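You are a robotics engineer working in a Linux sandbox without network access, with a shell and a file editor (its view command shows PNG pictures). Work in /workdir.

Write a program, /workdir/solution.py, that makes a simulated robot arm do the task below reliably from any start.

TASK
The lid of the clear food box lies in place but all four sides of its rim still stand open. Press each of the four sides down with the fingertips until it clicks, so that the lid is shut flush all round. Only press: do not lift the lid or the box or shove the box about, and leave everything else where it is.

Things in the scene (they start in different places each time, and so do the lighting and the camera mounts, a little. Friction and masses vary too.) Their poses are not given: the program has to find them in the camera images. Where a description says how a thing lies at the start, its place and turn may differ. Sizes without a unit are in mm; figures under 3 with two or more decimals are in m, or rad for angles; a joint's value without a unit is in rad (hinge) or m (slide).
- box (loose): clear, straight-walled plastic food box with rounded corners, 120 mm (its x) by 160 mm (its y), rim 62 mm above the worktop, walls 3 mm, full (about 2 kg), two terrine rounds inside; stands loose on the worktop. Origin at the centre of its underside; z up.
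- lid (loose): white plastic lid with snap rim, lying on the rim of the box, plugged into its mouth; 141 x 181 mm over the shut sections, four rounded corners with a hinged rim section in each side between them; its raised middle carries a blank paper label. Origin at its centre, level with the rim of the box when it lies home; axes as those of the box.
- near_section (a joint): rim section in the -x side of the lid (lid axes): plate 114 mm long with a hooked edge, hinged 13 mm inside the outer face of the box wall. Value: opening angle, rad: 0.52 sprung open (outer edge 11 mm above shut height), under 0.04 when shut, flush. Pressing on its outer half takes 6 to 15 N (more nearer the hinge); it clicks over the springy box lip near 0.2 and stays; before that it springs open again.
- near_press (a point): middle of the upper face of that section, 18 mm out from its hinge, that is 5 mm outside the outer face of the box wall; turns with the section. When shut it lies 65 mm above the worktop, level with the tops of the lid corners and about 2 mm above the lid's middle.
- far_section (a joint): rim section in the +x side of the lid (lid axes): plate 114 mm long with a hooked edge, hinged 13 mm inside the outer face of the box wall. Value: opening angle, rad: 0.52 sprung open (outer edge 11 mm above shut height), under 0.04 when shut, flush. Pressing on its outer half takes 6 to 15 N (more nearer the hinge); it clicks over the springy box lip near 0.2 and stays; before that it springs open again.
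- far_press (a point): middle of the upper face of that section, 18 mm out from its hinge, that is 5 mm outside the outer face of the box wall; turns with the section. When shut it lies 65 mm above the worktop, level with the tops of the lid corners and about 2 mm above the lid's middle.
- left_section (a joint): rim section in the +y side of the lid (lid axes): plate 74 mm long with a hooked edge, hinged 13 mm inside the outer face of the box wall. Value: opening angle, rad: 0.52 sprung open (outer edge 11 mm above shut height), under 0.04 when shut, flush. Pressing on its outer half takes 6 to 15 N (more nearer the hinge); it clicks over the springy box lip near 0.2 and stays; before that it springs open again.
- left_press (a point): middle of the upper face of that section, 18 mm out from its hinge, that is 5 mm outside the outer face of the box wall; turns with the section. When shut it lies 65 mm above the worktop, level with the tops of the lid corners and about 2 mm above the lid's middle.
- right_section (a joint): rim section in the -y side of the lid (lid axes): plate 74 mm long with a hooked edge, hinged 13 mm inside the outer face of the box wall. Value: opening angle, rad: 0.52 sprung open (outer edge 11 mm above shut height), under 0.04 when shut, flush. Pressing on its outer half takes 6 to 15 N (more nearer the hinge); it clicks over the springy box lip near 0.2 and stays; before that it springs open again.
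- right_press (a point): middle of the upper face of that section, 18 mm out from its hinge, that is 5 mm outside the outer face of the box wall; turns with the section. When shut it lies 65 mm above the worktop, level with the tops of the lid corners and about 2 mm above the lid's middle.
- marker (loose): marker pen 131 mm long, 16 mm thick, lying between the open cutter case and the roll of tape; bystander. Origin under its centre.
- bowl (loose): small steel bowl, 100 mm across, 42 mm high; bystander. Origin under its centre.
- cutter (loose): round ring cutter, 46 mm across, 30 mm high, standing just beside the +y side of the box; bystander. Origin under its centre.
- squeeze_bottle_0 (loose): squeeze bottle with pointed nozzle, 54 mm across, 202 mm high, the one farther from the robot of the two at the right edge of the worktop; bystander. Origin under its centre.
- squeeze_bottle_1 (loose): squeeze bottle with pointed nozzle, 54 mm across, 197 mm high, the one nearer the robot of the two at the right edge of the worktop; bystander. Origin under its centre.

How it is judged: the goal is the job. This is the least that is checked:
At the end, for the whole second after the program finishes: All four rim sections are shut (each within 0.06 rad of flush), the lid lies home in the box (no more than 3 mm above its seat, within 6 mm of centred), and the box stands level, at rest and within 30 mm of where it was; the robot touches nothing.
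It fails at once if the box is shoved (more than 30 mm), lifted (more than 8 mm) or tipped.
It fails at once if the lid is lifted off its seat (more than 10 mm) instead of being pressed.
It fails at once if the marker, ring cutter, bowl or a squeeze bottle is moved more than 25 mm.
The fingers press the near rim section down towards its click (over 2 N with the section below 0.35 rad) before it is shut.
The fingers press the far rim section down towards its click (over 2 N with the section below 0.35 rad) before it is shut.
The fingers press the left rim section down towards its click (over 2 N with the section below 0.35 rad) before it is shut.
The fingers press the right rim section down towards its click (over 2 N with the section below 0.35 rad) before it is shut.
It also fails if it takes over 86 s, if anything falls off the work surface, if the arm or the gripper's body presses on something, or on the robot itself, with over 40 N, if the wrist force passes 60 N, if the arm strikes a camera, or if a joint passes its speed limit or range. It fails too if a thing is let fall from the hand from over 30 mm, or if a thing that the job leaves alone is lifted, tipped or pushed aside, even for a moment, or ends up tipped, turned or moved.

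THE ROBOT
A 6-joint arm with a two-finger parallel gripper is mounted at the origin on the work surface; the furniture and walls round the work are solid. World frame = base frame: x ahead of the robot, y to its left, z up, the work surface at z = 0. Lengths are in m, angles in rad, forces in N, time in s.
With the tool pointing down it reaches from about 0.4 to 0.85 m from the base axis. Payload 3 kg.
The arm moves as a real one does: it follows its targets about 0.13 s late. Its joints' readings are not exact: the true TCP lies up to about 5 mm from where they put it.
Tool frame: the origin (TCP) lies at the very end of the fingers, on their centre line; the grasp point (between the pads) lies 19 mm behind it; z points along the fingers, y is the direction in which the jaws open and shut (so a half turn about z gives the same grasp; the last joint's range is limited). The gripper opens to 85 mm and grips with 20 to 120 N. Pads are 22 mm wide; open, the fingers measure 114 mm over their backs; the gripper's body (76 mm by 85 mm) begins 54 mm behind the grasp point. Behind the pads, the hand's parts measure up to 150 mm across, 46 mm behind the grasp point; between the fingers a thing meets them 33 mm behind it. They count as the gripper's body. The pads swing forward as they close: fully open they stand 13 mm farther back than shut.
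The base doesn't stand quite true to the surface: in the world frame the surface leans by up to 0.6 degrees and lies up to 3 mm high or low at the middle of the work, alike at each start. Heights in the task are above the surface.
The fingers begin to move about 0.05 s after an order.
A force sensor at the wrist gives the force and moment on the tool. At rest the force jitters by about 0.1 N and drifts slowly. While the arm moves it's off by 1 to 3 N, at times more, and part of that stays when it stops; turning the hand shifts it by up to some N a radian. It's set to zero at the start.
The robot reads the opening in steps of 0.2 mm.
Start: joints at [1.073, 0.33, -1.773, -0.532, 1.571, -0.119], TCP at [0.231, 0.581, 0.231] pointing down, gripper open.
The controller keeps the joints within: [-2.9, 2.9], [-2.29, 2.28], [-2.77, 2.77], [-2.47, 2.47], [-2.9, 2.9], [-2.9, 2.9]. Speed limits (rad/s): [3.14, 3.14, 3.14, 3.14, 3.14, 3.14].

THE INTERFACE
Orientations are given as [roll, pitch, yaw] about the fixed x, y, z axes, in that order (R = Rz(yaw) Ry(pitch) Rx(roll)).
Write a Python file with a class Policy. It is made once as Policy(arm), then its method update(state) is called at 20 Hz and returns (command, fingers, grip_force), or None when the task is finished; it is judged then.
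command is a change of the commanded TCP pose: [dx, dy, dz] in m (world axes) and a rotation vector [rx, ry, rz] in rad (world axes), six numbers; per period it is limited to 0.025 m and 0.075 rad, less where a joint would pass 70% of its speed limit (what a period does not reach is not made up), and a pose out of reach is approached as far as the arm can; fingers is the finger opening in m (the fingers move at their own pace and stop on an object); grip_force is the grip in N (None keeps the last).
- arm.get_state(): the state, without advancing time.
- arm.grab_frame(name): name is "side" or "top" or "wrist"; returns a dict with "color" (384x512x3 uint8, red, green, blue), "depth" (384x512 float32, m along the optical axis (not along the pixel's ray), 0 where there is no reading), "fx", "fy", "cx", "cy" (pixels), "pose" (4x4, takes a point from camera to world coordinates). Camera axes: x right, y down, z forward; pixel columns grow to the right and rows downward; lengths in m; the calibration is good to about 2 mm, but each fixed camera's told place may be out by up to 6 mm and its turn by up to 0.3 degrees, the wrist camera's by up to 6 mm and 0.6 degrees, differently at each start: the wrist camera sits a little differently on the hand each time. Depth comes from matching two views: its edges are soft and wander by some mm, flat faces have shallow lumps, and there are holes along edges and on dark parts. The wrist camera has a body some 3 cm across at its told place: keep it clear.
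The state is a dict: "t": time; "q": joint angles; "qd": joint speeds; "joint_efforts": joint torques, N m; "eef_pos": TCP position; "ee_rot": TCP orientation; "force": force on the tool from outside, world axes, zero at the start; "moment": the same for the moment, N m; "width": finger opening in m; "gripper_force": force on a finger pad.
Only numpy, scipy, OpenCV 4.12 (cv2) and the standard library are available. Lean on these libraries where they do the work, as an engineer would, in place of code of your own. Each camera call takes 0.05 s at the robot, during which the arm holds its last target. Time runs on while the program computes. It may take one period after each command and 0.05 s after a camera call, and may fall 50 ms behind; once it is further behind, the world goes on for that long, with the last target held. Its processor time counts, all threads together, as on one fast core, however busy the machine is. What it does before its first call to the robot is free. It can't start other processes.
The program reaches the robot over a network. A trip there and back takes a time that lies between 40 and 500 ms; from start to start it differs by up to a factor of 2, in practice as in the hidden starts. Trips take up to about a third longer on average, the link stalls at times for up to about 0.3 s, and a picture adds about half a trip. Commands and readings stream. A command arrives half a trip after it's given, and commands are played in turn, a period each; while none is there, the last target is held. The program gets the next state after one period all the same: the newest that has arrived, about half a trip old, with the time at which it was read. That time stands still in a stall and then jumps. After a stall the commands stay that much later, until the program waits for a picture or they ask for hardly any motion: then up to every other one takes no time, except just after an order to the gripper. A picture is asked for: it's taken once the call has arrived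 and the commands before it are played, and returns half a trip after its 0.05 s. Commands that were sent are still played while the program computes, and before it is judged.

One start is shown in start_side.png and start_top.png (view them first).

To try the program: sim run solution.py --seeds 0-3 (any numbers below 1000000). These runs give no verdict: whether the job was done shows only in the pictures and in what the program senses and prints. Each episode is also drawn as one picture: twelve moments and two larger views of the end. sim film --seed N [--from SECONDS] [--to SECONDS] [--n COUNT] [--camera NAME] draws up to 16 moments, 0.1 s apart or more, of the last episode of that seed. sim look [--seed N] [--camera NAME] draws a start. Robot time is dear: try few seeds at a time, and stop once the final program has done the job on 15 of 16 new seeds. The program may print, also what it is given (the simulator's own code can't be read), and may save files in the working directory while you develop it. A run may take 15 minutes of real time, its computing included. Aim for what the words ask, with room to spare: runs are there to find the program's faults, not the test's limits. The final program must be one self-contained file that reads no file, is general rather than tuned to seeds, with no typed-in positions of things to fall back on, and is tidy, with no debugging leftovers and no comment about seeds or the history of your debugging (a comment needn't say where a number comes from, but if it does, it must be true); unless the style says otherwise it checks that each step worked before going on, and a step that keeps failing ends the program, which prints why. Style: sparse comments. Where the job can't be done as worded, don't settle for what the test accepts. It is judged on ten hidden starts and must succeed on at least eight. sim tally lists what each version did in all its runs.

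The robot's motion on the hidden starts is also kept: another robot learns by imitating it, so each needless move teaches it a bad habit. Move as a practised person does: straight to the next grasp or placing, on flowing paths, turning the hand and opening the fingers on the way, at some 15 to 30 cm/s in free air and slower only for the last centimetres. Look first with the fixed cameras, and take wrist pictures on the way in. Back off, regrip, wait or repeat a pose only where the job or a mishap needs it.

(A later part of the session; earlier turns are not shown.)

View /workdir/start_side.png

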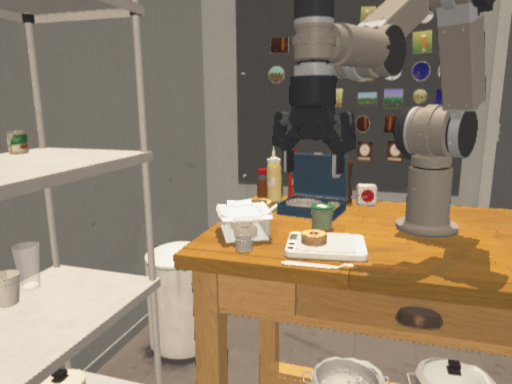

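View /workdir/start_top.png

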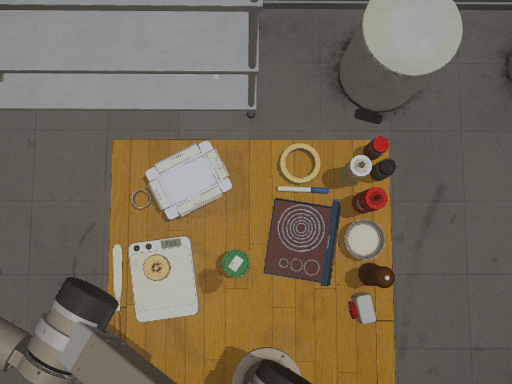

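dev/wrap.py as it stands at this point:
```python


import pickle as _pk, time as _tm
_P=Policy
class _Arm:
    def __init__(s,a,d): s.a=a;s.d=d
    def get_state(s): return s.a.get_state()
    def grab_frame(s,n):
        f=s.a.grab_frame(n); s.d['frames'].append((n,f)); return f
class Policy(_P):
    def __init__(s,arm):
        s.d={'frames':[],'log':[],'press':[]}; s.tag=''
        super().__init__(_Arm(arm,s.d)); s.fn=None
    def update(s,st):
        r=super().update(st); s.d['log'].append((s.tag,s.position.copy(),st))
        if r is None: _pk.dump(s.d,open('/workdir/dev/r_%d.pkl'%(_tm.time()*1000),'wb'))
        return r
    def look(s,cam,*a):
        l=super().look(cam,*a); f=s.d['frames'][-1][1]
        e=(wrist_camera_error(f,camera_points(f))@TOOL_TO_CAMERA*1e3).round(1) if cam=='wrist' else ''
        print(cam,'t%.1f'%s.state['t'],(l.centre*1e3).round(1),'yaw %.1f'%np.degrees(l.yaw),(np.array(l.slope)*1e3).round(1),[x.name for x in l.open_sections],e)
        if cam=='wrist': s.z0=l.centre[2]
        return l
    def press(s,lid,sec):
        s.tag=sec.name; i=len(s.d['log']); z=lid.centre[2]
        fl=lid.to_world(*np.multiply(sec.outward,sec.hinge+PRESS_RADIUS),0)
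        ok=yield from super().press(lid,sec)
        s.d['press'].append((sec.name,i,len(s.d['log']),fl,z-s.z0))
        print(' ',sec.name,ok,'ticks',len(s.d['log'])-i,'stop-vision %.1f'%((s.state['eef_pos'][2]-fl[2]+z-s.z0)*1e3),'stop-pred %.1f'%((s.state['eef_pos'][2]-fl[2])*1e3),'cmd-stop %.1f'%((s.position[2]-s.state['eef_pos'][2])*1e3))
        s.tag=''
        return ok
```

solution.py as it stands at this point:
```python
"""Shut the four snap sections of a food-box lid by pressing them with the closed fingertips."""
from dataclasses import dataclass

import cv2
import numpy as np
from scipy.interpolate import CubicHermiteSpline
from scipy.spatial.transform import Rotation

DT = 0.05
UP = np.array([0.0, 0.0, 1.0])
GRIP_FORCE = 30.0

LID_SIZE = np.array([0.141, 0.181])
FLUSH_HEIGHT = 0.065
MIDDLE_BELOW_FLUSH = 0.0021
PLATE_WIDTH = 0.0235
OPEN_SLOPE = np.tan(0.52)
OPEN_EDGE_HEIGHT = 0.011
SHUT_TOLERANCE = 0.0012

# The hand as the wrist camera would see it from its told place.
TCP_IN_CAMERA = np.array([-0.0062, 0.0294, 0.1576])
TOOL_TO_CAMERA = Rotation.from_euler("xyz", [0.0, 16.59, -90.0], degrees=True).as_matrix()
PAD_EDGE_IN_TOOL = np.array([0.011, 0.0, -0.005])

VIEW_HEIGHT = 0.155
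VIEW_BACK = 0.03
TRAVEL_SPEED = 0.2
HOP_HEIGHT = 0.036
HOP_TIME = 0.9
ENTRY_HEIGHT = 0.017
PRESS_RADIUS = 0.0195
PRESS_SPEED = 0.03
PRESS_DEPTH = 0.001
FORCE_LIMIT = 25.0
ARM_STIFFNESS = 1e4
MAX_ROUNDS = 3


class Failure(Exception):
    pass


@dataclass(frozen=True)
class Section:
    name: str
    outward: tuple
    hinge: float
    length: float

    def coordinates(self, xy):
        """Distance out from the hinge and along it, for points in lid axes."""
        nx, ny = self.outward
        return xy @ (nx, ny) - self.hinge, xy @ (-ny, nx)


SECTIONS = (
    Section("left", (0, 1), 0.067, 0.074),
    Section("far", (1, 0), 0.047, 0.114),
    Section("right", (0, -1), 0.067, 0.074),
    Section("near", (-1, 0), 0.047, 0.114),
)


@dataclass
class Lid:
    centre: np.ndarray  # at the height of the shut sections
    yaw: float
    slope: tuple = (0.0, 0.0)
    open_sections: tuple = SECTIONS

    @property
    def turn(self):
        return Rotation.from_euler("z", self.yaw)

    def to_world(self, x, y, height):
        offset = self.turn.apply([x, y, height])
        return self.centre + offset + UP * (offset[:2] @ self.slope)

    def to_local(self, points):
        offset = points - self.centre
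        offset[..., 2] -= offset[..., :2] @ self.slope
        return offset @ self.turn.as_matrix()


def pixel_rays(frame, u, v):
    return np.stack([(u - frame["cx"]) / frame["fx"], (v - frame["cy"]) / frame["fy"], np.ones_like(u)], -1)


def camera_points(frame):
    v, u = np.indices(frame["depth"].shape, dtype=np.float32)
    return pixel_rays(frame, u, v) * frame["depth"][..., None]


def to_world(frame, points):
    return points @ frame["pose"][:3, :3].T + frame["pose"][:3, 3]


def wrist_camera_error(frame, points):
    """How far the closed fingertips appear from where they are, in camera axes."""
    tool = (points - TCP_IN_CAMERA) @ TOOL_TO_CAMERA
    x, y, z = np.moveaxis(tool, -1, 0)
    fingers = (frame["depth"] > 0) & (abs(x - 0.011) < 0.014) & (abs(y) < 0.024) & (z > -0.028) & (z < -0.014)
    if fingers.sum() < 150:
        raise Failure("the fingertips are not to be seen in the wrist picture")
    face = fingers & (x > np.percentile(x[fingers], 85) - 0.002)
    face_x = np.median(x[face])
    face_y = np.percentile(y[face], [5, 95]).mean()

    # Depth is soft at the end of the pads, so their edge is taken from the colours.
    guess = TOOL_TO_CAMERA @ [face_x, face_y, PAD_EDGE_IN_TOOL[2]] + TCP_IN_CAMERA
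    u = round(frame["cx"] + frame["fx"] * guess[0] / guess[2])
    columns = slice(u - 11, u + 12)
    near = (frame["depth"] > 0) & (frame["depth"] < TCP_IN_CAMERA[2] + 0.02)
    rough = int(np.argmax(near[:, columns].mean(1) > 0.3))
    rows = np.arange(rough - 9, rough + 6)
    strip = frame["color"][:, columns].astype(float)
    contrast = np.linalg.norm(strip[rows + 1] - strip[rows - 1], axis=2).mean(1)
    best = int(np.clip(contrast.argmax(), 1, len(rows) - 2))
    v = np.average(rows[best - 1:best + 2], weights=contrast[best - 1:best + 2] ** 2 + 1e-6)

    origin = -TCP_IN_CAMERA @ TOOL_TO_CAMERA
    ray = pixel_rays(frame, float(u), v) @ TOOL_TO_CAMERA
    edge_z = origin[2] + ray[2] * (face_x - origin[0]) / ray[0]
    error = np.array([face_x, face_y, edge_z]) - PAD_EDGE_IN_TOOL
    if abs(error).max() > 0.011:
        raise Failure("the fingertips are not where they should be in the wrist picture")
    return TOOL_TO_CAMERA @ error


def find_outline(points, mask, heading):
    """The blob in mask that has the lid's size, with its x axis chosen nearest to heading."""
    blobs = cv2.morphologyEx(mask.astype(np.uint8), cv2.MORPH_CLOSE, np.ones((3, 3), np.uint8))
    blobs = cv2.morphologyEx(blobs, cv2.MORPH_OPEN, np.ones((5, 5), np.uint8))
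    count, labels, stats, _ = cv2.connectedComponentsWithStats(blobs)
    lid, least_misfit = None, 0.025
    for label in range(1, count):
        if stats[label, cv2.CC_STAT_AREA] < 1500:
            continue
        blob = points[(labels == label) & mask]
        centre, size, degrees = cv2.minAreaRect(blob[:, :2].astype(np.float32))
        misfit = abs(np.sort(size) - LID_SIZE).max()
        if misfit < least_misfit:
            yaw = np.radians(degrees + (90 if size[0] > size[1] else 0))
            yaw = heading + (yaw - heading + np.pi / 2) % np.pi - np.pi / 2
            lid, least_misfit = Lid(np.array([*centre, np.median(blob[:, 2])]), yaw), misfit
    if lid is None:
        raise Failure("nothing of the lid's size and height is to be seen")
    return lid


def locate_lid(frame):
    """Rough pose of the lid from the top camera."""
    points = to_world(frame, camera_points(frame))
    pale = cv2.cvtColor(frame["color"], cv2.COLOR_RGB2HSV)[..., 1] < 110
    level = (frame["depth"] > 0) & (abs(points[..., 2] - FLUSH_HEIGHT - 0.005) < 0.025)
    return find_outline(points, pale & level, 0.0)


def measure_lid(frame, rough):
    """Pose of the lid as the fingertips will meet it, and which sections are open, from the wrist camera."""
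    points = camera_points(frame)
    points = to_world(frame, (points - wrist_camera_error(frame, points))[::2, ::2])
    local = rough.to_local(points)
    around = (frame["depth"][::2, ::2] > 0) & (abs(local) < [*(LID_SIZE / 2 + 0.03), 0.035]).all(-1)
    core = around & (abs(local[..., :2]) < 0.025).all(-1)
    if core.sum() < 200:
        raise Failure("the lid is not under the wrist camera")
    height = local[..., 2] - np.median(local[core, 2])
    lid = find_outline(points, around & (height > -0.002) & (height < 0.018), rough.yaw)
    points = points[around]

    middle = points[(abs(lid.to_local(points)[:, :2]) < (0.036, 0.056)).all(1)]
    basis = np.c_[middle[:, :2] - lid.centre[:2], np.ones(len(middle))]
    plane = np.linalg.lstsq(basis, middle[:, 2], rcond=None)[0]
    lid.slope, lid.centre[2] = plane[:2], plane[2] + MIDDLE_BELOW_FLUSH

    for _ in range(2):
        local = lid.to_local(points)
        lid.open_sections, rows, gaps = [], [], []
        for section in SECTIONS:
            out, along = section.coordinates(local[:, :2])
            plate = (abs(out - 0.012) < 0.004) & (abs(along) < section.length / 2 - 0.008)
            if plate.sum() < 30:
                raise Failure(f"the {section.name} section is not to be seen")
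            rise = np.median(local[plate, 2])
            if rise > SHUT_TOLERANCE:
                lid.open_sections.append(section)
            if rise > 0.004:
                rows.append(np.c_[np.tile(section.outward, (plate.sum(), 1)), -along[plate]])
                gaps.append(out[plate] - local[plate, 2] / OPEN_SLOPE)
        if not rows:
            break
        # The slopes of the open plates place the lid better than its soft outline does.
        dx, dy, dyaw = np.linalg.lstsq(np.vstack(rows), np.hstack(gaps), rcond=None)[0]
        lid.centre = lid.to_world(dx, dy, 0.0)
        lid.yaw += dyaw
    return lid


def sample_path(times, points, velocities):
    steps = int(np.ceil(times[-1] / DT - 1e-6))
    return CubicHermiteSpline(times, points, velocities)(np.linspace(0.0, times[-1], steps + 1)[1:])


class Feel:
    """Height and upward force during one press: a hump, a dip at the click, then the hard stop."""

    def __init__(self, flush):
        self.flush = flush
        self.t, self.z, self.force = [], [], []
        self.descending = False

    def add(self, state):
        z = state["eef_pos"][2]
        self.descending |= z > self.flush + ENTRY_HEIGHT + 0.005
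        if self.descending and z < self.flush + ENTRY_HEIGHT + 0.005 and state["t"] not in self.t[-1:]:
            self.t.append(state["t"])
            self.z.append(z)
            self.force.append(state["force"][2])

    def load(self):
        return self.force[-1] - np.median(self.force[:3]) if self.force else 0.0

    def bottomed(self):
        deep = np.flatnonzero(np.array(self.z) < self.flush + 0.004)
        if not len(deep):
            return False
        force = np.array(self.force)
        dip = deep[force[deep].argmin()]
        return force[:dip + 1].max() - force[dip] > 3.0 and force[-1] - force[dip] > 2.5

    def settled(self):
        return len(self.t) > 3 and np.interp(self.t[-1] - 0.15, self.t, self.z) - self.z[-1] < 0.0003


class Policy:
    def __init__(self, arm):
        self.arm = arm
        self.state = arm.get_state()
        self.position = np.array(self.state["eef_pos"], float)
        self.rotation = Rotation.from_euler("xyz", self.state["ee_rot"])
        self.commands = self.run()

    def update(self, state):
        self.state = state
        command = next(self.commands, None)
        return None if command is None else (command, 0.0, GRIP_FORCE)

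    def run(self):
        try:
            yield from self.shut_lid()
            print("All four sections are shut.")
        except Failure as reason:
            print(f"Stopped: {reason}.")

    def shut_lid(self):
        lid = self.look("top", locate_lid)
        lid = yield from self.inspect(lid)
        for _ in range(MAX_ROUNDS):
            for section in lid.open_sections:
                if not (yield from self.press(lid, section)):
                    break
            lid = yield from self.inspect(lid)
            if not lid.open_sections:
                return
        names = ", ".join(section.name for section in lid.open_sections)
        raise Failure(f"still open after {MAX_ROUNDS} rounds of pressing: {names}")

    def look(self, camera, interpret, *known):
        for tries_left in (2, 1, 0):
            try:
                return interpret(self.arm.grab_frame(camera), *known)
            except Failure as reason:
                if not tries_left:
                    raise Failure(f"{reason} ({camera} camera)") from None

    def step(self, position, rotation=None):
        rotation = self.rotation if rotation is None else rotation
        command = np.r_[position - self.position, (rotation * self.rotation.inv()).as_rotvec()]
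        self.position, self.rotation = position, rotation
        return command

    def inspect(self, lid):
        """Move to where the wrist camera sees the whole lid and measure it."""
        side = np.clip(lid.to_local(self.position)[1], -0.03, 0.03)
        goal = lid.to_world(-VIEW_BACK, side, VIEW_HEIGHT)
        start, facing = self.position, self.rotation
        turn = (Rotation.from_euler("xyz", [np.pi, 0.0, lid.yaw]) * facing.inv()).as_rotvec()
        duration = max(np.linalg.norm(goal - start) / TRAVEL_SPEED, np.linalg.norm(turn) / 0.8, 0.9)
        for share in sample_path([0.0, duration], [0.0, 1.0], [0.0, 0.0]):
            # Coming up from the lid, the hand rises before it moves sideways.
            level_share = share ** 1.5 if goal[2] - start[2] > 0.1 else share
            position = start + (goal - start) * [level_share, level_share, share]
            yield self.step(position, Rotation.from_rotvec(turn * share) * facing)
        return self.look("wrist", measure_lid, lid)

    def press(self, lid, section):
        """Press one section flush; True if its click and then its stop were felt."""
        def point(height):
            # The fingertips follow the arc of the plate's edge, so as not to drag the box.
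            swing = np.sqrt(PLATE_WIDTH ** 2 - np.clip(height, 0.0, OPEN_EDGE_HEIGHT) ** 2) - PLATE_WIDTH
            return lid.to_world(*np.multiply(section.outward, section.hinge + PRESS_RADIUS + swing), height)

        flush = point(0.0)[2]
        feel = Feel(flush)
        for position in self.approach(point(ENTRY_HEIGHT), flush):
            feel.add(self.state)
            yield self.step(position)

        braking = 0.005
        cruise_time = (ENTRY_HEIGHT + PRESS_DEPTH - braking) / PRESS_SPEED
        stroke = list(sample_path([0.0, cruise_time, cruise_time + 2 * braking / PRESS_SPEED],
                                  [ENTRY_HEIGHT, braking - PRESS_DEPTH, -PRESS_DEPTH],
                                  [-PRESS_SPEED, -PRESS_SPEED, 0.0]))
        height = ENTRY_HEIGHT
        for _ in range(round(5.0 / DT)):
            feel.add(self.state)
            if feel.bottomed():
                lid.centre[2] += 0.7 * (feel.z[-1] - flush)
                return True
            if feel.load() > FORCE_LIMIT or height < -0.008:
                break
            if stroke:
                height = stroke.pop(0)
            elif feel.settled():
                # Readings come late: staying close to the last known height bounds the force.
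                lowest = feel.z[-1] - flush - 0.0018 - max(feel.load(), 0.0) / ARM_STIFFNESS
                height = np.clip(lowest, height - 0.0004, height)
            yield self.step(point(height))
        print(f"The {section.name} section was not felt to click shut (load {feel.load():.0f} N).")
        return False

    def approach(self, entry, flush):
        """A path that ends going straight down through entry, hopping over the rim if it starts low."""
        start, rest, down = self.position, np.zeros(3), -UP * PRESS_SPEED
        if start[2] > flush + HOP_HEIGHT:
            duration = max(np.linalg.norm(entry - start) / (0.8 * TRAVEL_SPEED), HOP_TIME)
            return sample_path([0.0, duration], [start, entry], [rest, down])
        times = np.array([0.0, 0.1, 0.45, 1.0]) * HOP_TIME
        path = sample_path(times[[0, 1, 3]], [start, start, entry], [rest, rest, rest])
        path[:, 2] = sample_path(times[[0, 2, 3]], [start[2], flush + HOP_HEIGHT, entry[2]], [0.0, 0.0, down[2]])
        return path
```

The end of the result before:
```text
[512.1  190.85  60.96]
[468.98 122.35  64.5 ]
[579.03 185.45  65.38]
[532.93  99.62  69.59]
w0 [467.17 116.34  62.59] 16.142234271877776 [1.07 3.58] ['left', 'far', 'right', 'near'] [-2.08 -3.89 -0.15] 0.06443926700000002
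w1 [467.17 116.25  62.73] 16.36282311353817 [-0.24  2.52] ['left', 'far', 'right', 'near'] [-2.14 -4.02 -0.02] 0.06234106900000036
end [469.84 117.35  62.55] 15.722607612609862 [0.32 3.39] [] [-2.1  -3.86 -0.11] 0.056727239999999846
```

```bash
cd /workdir; cat solution.py dev/wrap.py > dev/dbg.py; sim run dev/dbg.py --seeds 0,2,3
cat > dev/plot.py <<'E'
import sys,glob,pickle,numpy as np,cv2
n=int(sys.argv[1]);rows=[]
for p in sorted(glob.glob('dev/r_*'))[-n:]:
    d=pickle.load(open(p,'rb'));row=[]
    for name,i,j,fl,dz in d['press'][:4]:
        L=d['log'][i+12:j+14];W,H=480,300;im=np.full((H,W,3),255,np.uint8)
        X=lambda h:int((20-h)/24*W);Y=lambda f:int(H*.65-f*7)
        for h in range(-4,21,2):cv2.line(im,(X(h),0),(X(h),H),(220,220,220) if h else (0,0,0));cv2.putText(im,str(h),(X(h),H-3),0,.35,(0,0,0))
        for f in range(-15,30,5):cv2.line(im,(0,Y(f)),(W,Y(f)),(220,220,220));cv2.putText(im,str(f),(0,Y(f)),0,.35,(0,0,0))
        h=[(s['eef_pos'][2]-fl[2])*1e3 for _,_,s in L]
        for ax,c in enumerate([(0,0,255),(0,170,0),(255,0,0)]):
            pts=np.array([(X(a),Y(s['force'][ax])) for a,(_,_,s) in zip(h,L)]);cv2.polylines(im,[pts],False,c,1)
            if ax==2:[cv2.circle(im,tuple(map(int,q)),2,c,-1) for q in pts]
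        for ax,c in enumerate([(200,150,255),(150,230,150)]):
            pts=np.array([(X(a),Y((s['eef_pos'][ax]-fl[ax])*1e3)) for a,(_,_,s) in zip(h,L)]);cv2.polylines(im,[pts],False,c,2)
        cv2.putText(im,name,(40,15),0,.5,(0,0,0));row.append(im)
    while len(row)<4:row.append(im*0)
    rows.append(np.hstack(row))
cv2.imwrite('dev/v.png',np.vstack(rows))
E
python3 dev/plot.py 3
```

View /workdir/dev/v.png

```text
seed 0: ran (15.78 s)
  peaks (forces smoothed over 0.04 s; joint_speed as a share of its limit): {'wrist_N': 24.53, 'joint_speed': 0.37}
  printed:
    top t0.0 [532.9  99.6  69.6] yaw -15.9 [0. 0.] ['left', 'far', 'right', 'near'] 
    wrist t3.0 [523.5 100.5  62.6] yaw -17.2 [3.8 8.7] ['left', 'far', 'right', 'near'] [-3.   2.  -0.8]
      left True ticks 46 stop-vision -0.0 stop-pred -0.0 cmd-stop -1.0
      far True ticks 41 stop-vision 0.6 stop-pred 0.6 cmd-stop -1.6
      right True ticks 43 stop-vision 0.7 stop-pred 0.3 cmd-stop -1.3
      near True ticks 56 stop-vision -0.0 stop-pred -0.7 cmd-stop -1.9
    wrist t13.8 [523.9  99.8  62.6] yaw -16.9 [ 3.2 10. ] [] [-3.   1.8 -0.9]
    All four sections are shut.
seed 2: ran (16.32 s)
  peaks (forces smoothed over 0.04 s; joint_speed as a share of its limit): {'wrist_N': 16.34, 'joint_speed': 0.31}
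  printed:
    top t0.0 [579.  185.5  65.4] yaw -0.7 [0. 0.] ['left', 'far', 'right', 'near'] 
    wrist t2.8 [567.1 183.3  64.6] yaw -4.9 [ 2.9 -3.9] ['left', 'far', 'right', 'near'] [-4.1  1.1  1.4]
      left True ticks 55 stop-vision -0.5 stop-pred -0.5 cmd-stop -1.8
      far True ticks 53 stop-vision -0.9 stop-pred -0.5 cmd-stop -1.8
      right True ticks 57 stop-vision -1.8 stop-pred -1.1 cmd-stop -1.5
      near True ticks 42 stop-vision -1.5 stop-pred -0.0 cmd-stop -1.0
    wrist t14.4 [566.6 183.2  64. ] yaw -5.0 [ 3.3 -3.1] [] [-3.9  1.1  1. ]
    All four sections are shut.
seed 3: ran (14.06 s)
  peaks (forces smoothed over 0.04 s; joint_speed as a share of its limit): {'wrist_N': 26.27, 'joint_speed': 0.36}
  printed:
    top t0.0 [512.1 190.8  61. ] yaw 16.7 [0. 0.] ['left', 'far', 'right', 'near'] 
    wrist t2.5 [503.7 195.3  62.9] yaw 20.8 [-0.9  2.4] ['left', 'far', 'right', 'near'] [ 0.4  0.5 -1.2]
      left True ticks 42 stop-vision -0.2 stop-pred -0.2 cmd-stop -0.8
      far True ticks 38 stop-vision 0.5 stop-pred 0.6 cmd-stop -1.6
      right True ticks 41 stop-vision 0.3 stop-pred -0.0 cmd-stop -1.0
      near True ticks 51 stop-vision -0.5 stop-pred -0.8 cmd-stop -1.7
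    wrist t12.3 [505.6 195.2  63.3] yaw 20.3 [0.  3.5] [] [ 0.4  0.4 -0.9]
    All four sections are shut.
seed 0 drawn, picture: /workdir/pics/film_9_0.png
seed 2 drawn, picture: /workdir/pics/film_9_2.png
seed 3 drawn, picture: /workdir/pics/film_9_3.png
3 run
```

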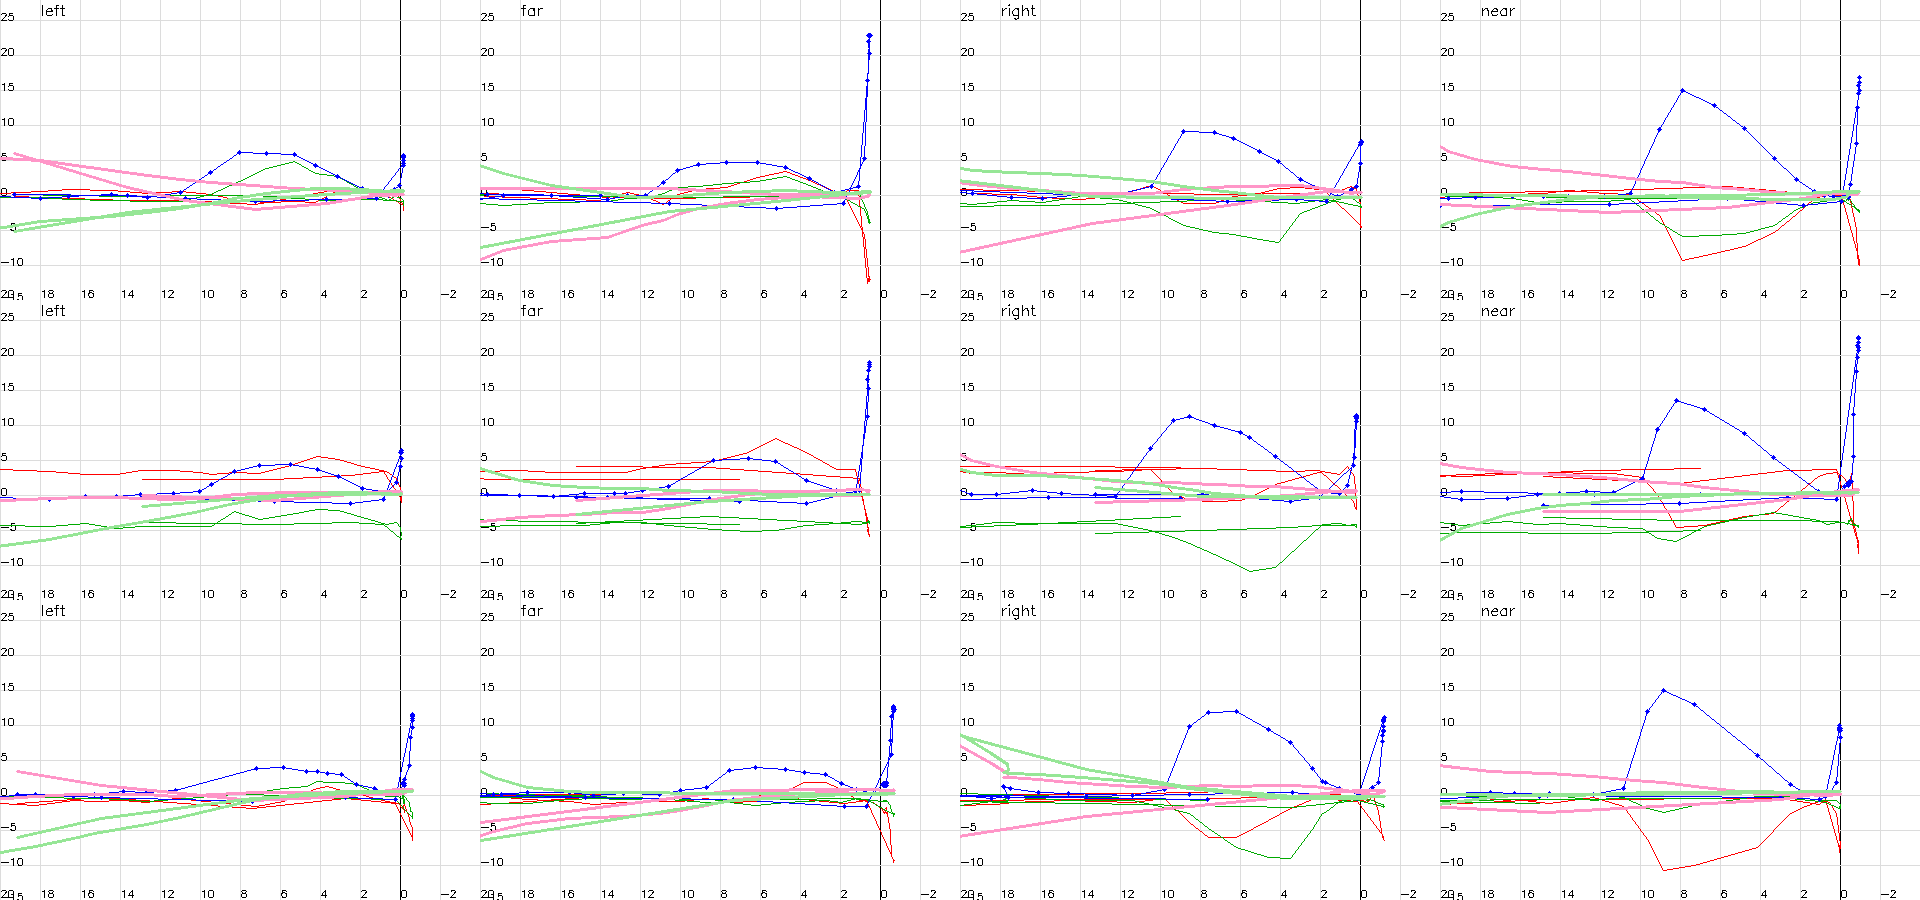

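```bash
cd /workdir; sim film --seed 3 --from 3.6 --to 6.9 --n 16 --camera wrist; sim film --seed 3 --from 3.6 --to 6.9 --n 16 --camera side; sim tally
```

```text
picture: /workdir/pics/part_0_3.png
picture: /workdir/pics/part_1_3.png
version 1, dev/probe.py: 4 runs, on seeds 0-3; peak wrist force 0 N, highest fall 0 mm, largest shift of a thing to be left alone 0 mm
version 2, dev/exp1.py: 1 runs, on seeds 1; peak wrist force 60 N, highest fall 0 mm, largest shift of a thing to be left alone 4 mm
version 3, dev/exp1.py: 1 runs, on seeds 1; peak wrist force 32 N, highest fall 0 mm, largest shift of a thing to be left alone 3 mm
version 4, dev/dbg.py: 3 runs, on seeds 0,2-3; peak wrist force 26 N, highest fall 0 mm, largest shift of a thing to be left alone 1 mm
The program as it stands hasn't run.
```

View /workdir/pics/part_0_3.png

View /workdir/pics/part_1_3.png

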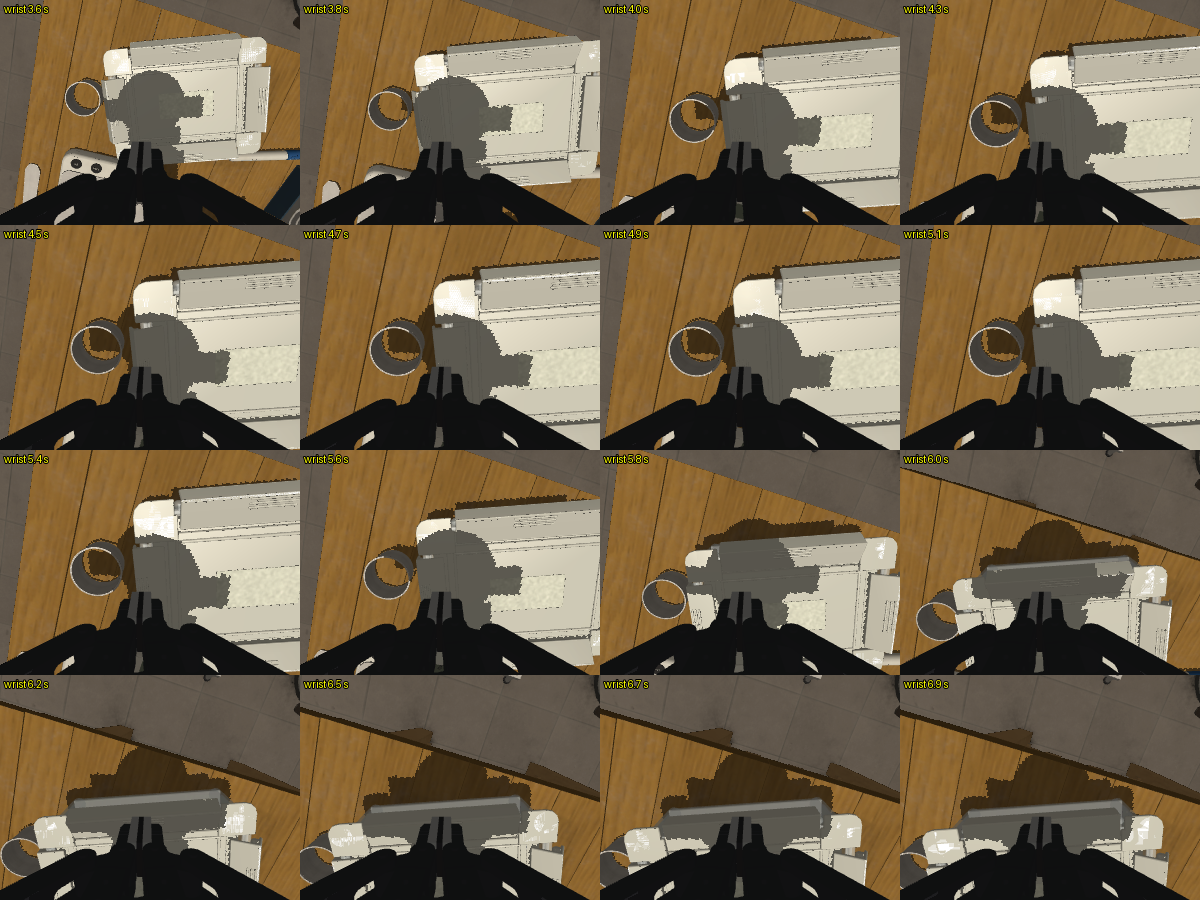

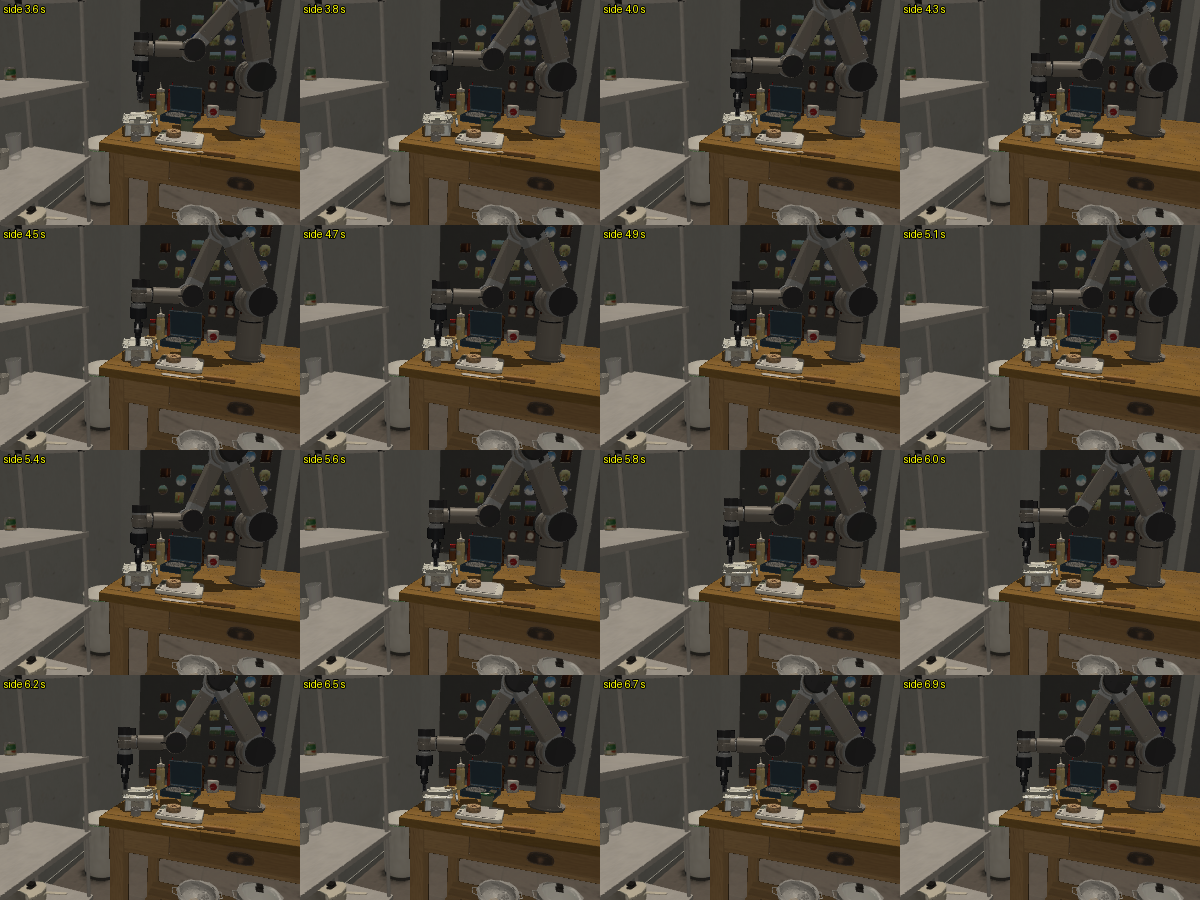

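```bash
cd /workdir; python3 - <<'E'
s=open('solution.py').read()
a=s.index('class Feel:');b=s.index('class Policy:')
s=s[:a]+'''class Feel:
    """Fingertip height and load during one press: the load rises, falls away at the click, then meets the stop."""

    def __init__(self, target):
        self.target = target
        self.free_force = [0.0]
        self.t, self.height, self.load = [], [], []

    def add(self, state):
        offset = state["eef_pos"] - self.target
        if np.hypot(*offset[:2]) > 0.03 or state["t"] in self.t[-1:]:
            return
        if offset[2] > OPEN_EDGE_HEIGHT + 0.003:
            self.free_force.append(state["force"][2])
        else:
            self.t.append(state["t"])
            self.height.append(offset[2])
            self.load.append(state["force"][2] - np.median(self.free_force[-5:]))

    def loads_near_flush(self):
        return [load for height, load in zip(self.height, self.load) if height < 0.003]

    def clicked(self):
        loads = self.loads_near_flush()
        return bool(loads) and min(loads) < 0.8 and max(self.load) > 2.5

    def on_stop(self):
        loads = self.loads_near_flush()
        return bool(loads) and loads[-1] > min(loads) + 2.5

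    def overloaded(self):
        return bool(self.load) and self.load[-1] > FORCE_LIMIT

    def settled(self):
        return len(self.t) > 3 and np.interp(self.t[-1] - 0.15, self.t, self.height) - self.height[-1] < 0.0003


'''+s[b:]
a=s.index('        flush = point(0.0)[2]');b=s.index('    def approach')
s=s[:a]+'''        feel = Feel(point(0.0))
        for position in self.approach(point(ENTRY_HEIGHT), lid.centre[2] + HOP_HEIGHT):
            feel.add(self.state)
            yield self.step(position)

        cruise_time = (ENTRY_HEIGHT + PRESS_DEPTH - BRAKING_DISTANCE) / PRESS_SPEED
        stroke = list(sample_path([0.0, cruise_time, cruise_time + 2 * BRAKING_DISTANCE / PRESS_SPEED],
                                  [ENTRY_HEIGHT, BRAKING_DISTANCE - PRESS_DEPTH, -PRESS_DEPTH],
                                  [-PRESS_SPEED, -PRESS_SPEED, 0.0]))
        height = ENTRY_HEIGHT
        for _ in range(round(PRESS_TIMEOUT / DT)):
            feel.add(self.state)
            if feel.on_stop() or (feel.clicked() and not stroke):
                return True
            if feel.overloaded() or height < -MAX_PRESS_DEPTH:
                break
            if stroke:
                height = stroke.pop(0)
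            elif feel.settled():
                # Readings come late: staying close to the last known height bounds the force.
                lowest = feel.height[-1] - CREEP_LEAD - max(feel.load[-1], 0.0) / ARM_STIFFNESS
                height = np.clip(lowest, height - 0.0004, height)
            yield self.step(point(height))
        print(f"The {section.name} section was not felt to shut.")
        return False

'''+s[b:]
s=s.replace('True if its click and then its stop were felt','True if its click or its stop was felt')
s=s.replace('def approach(self, entry, flush):','def approach(self, entry, clear_z):').replace('start[2] > flush + HOP_HEIGHT','start[2] > clear_z').replace('[start[2], flush + HOP_HEIGHT, entry[2]]','[start[2], clear_z, entry[2]]')
s=s.replace('PRESS_DEPTH = 0.001\n','PRESS_DEPTH = 0.0005\nMAX_PRESS_DEPTH = 0.007\nBRAKING_DISTANCE = 0.005\nCREEP_LEAD = 0.0015\nPRESS_TIMEOUT = 5.0\n')
open('solution.py','w').write(s)
w=open('dev/wrap.py').read()
a=w.index("        print(' ',sec.name");b=w.index("        s.tag=''\n        return ok")
w=w[:a]+"        print(' ',sec.name,ok,'ticks',len(s.d['log'])-i,'cmd %.1f'%((s.position[2]-fl[2])*1e3))\n"+w[b:]
open('dev/wrap.py','w').write(w)
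E
cat > dev/rise.py <<'E'
import sys; sys.path.insert(0,'.')
import solution as S,pickle,glob,numpy as np,cv2
np.set_printoptions(precision=2,suppress=True,linewidth=200)
ims=[]
for p in sorted(glob.glob('dev/r_*'))[-int(sys.argv[1]):]:
    d=pickle.load(open(p,'rb'));F=d['frames'];l=S.locate_lid(F[0][1]);l0=S.measure_lid(F[1][1],l);f=F[-1][1];l=S.measure_lid(f,l0)
    P=S.camera_points(f);P=l.to_local(S.to_world(f,P-S.wrist_camera_error(f,P))[f['depth']>0]);r=[]
    for s in S.SECTIONS:
        o,a=s.coordinates(P[:,:2]);k=(abs(a)<s.length/2-.008)&(abs(P[:,2])<.02)
        r.append([np.median(P[k&(abs(o-c)<.002),2])*1e3 for c in(.006,.017)])
    q=np.array([x[2]['q'] for x in d['log']])
    pk=[max(x[2]['force'][2] for x in d['log'][i+15:j+8] if .003<x[2]['eef_pos'][2]-fl[2]<.0085 ) for _,i,j,fl,_ in d['press']]
    print(l0.centre*1e3,'shift',(l.centre-l0.centre)*1e3,'rise',np.array(r)[:,1],'ang',np.diff(r)[:,0]/11,'pk',np.array(pk),'q',abs(q).max(0))
    ims.append(np.vstack([F[1][1]['color'][...,::-1],f['color'][...,::-1]]))
ims=[cv2.resize(i,None,fx=.7,fy=.7,interpolation=cv2.INTER_AREA) for i in ims[-5:]]
cv2.imwrite('dev/w.png',np.hstack(ims))
E
python3 dev/rise.py 3
cat solution.py dev/wrap.py > dev/dbg.py; sim run dev/dbg.py --seeds 4-8; python3 dev/plot.py 5; python3 dev/rise.py 5
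```

View /workdir/dev/v.png

View /workdir/dev/w.png

```text
[503.66 195.26  62.95] shift [ 1.95 -0.02  0.39] rise [ 0.05 -0.08  0.11  0.09] ang [0.01 0.   0.02 0.02] pk [ 6.08  4.63  8.86 14.97] q [1.07 0.64 2.44 1.36 1.57 0.22]
[523.54 100.48  62.57] shift [ 0.37 -0.71  0.02] rise [-0.04  0.06  0.2  -0.01] ang [0.01 0.01 0.01 0.02] pk [ 4.42  5.22  9.99 13.48] q [1.07 0.62 2.44 1.36 1.57 0.47]
[567.14 183.29  64.64] shift [-0.55 -0.06 -0.63] rise [ 0.02  0.04  0.41 -0.04] ang [0.04 0.01 0.03 0.02] pk [ 3.91  3.94 11.9  12.93] q [1.07 0.72 2.24 1.22 1.57 0.33]
seed 4: ran (13.29 s)
  peaks (forces smoothed over 0.04 s; joint_speed as a share of its limit): {'wrist_N': 14.37, 'joint_speed': 0.4}
  printed:
    top t0.0 [496.6 111.   56.8] yaw -17.9 [0. 0.] ['left', 'far', 'right', 'near'] 
    wrist t2.7 [495.8 109.7  62.9] yaw -17.4 [3.1 3.4] ['left', 'far', 'right', 'near'] [1.2 0.3 5.4]
      left True ticks 41 cmd -0.5
      far True ticks 36 cmd -0.5
      right True ticks 38 cmd -0.5
      near True ticks 37 cmd -0.5
    wrist t11.6 [493.9 109.1  62.6] yaw -16.7 [1.3 4.8] [] [1.3 0.3 5.2]
    All four sections are shut.
seed 5: ran (18.66 s)
  peaks (forces smoothed over 0.04 s; joint_speed as a share of its limit): {'wrist_N': 13.65, 'joint_speed': 0.42}
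  printed:
    top t0.0 [480.4 133.   54.2] yaw -15.2 [0. 0.] ['left', 'far', 'right', 'near'] 
    wrist t2.8 [473.1 132.3  65.6] yaw -15.3 [ 3.5 -1.6] ['left', 'far', 'right', 'near'] [4.1 1.5 7.5]
      left True ticks 57 cmd -1.7
      far True ticks 71 cmd -2.1
      right True ticks 62 cmd -2.8
      near True ticks 56 cmd -1.8
    wrist t16.9 [473.2 132.3  62.1] yaw -15.1 [ 2.8 -0.5] [] [4.2 1.5 4.2]
    All four sections are shut.
seed 6: ran (14.26 s)
  peaks (forces smoothed over 0.04 s; joint_speed as a share of its limit): {'wrist_N': 15.76, 'joint_speed': 0.33}
  printed:
    top t0.0 [575.1 109.3  60.5] yaw 7.2 [0. 0.] ['left', 'far', 'right', 'near'] 
    wrist t3.0 [566.5 114.3  63.9] yaw 6.2 [0.2 5.3] ['left', 'far', 'right', 'near'] [ 0.1  1.9 -3.3]
      left True ticks 40 cmd -0.5
      far True ticks 38 cmd -0.5
      right True ticks 39 cmd -0.5
      near True ticks 40 cmd -0.5
    wrist t12.2 [566.2 112.8  63.8] yaw 7.1 [-0.7  4.8] [] [ 0.1  2.2 -3.3]
    All four sections are shut.
seed 7: ran (14.78 s)
  peaks (forces smoothed over 0.04 s; joint_speed as a share of its limit): {'wrist_N': 37.73, 'joint_speed': 0.37}
  printed:
    top t0.0 [509.5 114.8  65.2] yaw -29.7 [0. 0.] ['left', 'far', 'right', 'near'] 
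    wrist t3.0 [500.3 116.5  61.6] yaw -30.5 [-2.7  1.3] ['left', 'far', 'right', 'near'] [ 0.  -1.6 -0.8]
      left True ticks 42 cmd -0.5
      far True ticks 40 cmd -0.5
      right True ticks 40 cmd -0.5
      near True ticks 42 cmd -0.5
    wrist t12.7 [504.1 118.4  61.5] yaw -31.7 [-1.4  2. ] [] [-0.  -1.7 -0.7]
    All four sections are shut.
seed 8: ran (14.42 s)
  peaks (forces smoothed over 0.04 s; joint_speed as a share of its limit): {'wrist_N': 13.54, 'joint_speed': 0.4}
  printed:
    top t0.0 [494.6 147.   56. ] yaw -1.5 [0. 0.] ['left', 'far', 'right', 'near'] 
    wrist t2.7 [487.  147.2  63.9] yaw -2.6 [ 1.6 -5.6] ['left', 'far', 'right', 'near'] [-0.6 -1.9 -1.5]
      left True ticks 39 cmd -0.5
      far True ticks 39 cmd -0.5
      right True ticks 42 cmd -0.5
      near True ticks 43 cmd -0.5
    wrist t12.5 [487.2 146.8  63.7] yaw -1.9 [ 2.9 -4.5] [] [-0.7 -2.  -1.3]
    All four sections are shut.
seed 4 drawn, picture: /workdir/pics/film_14_4.png
seed 5 drawn, picture: /workdir/pics/film_14_5.png
seed 6 drawn, picture: /workdir/pics/film_14_6.png
seed 7 drawn, picture: /workdir/pics/film_14_7.png
seed 8 drawn, picture: /workdir/pics/film_14_8.png
5 run
[495.81 109.68  62.85] shift [-1.91 -0.54 -0.23] rise [0.15 0.01 0.43 0.24] ang [0.03 0.01 0.04 0.04] pk [ 6.74  4.91 11.27 13.1 ] q [1.07 0.59 2.51 1.4  1.57 0.53]
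[566.47 114.27  63.86] shift [-0.24 -1.44 -0.06] rise [0.02 0.03 0.45 0.03] ang [0.02 0.02 0.04 0.01] pk [ 4.7   4.82 10.95 15.67] q [1.07 0.7  2.32 1.26 1.57 0.2 ]
[500.35 116.49  61.65] shift [ 3.73  1.87 -0.11] rise [ 0.02 -0.16  0.56  0.27] ang [ 0.02 -0.    0.04  0.03] pk [5.2  7.61 9.57 4.88] q [1.07 0.6  2.49 1.39 1.57 0.73]
Traceback (most recent call last):
  File "/workdir/dev/rise.py", line 6, in <module>
    d=pickle.load(open(p,'rb'));F=d['frames'];l=S.locate_lid(F[0][1]);l0=S.measure_lid(F[1][1],l);f=F[-1][1];l=S.measure_lid(f,l0)
                                                                         ~~~~~~~~~~~~~^^^^^^^^^^^
  File "/workdir/solution.py", line 167, in measure_lid
    points = to_world(frame, (points - wrist_camera_error(frame, points))[::2, ::2])
                                       ~~~~~~~~~~~~~~~~~~^^^^^^^^^^^^^^^
  File "/workdir/solution.py", line 131, in wrist_camera_error
    raise Failure("the fingertips are not where they should be in the wrist picture")
solution.Failure: the fingertips are not where they should be in the wrist picture
```

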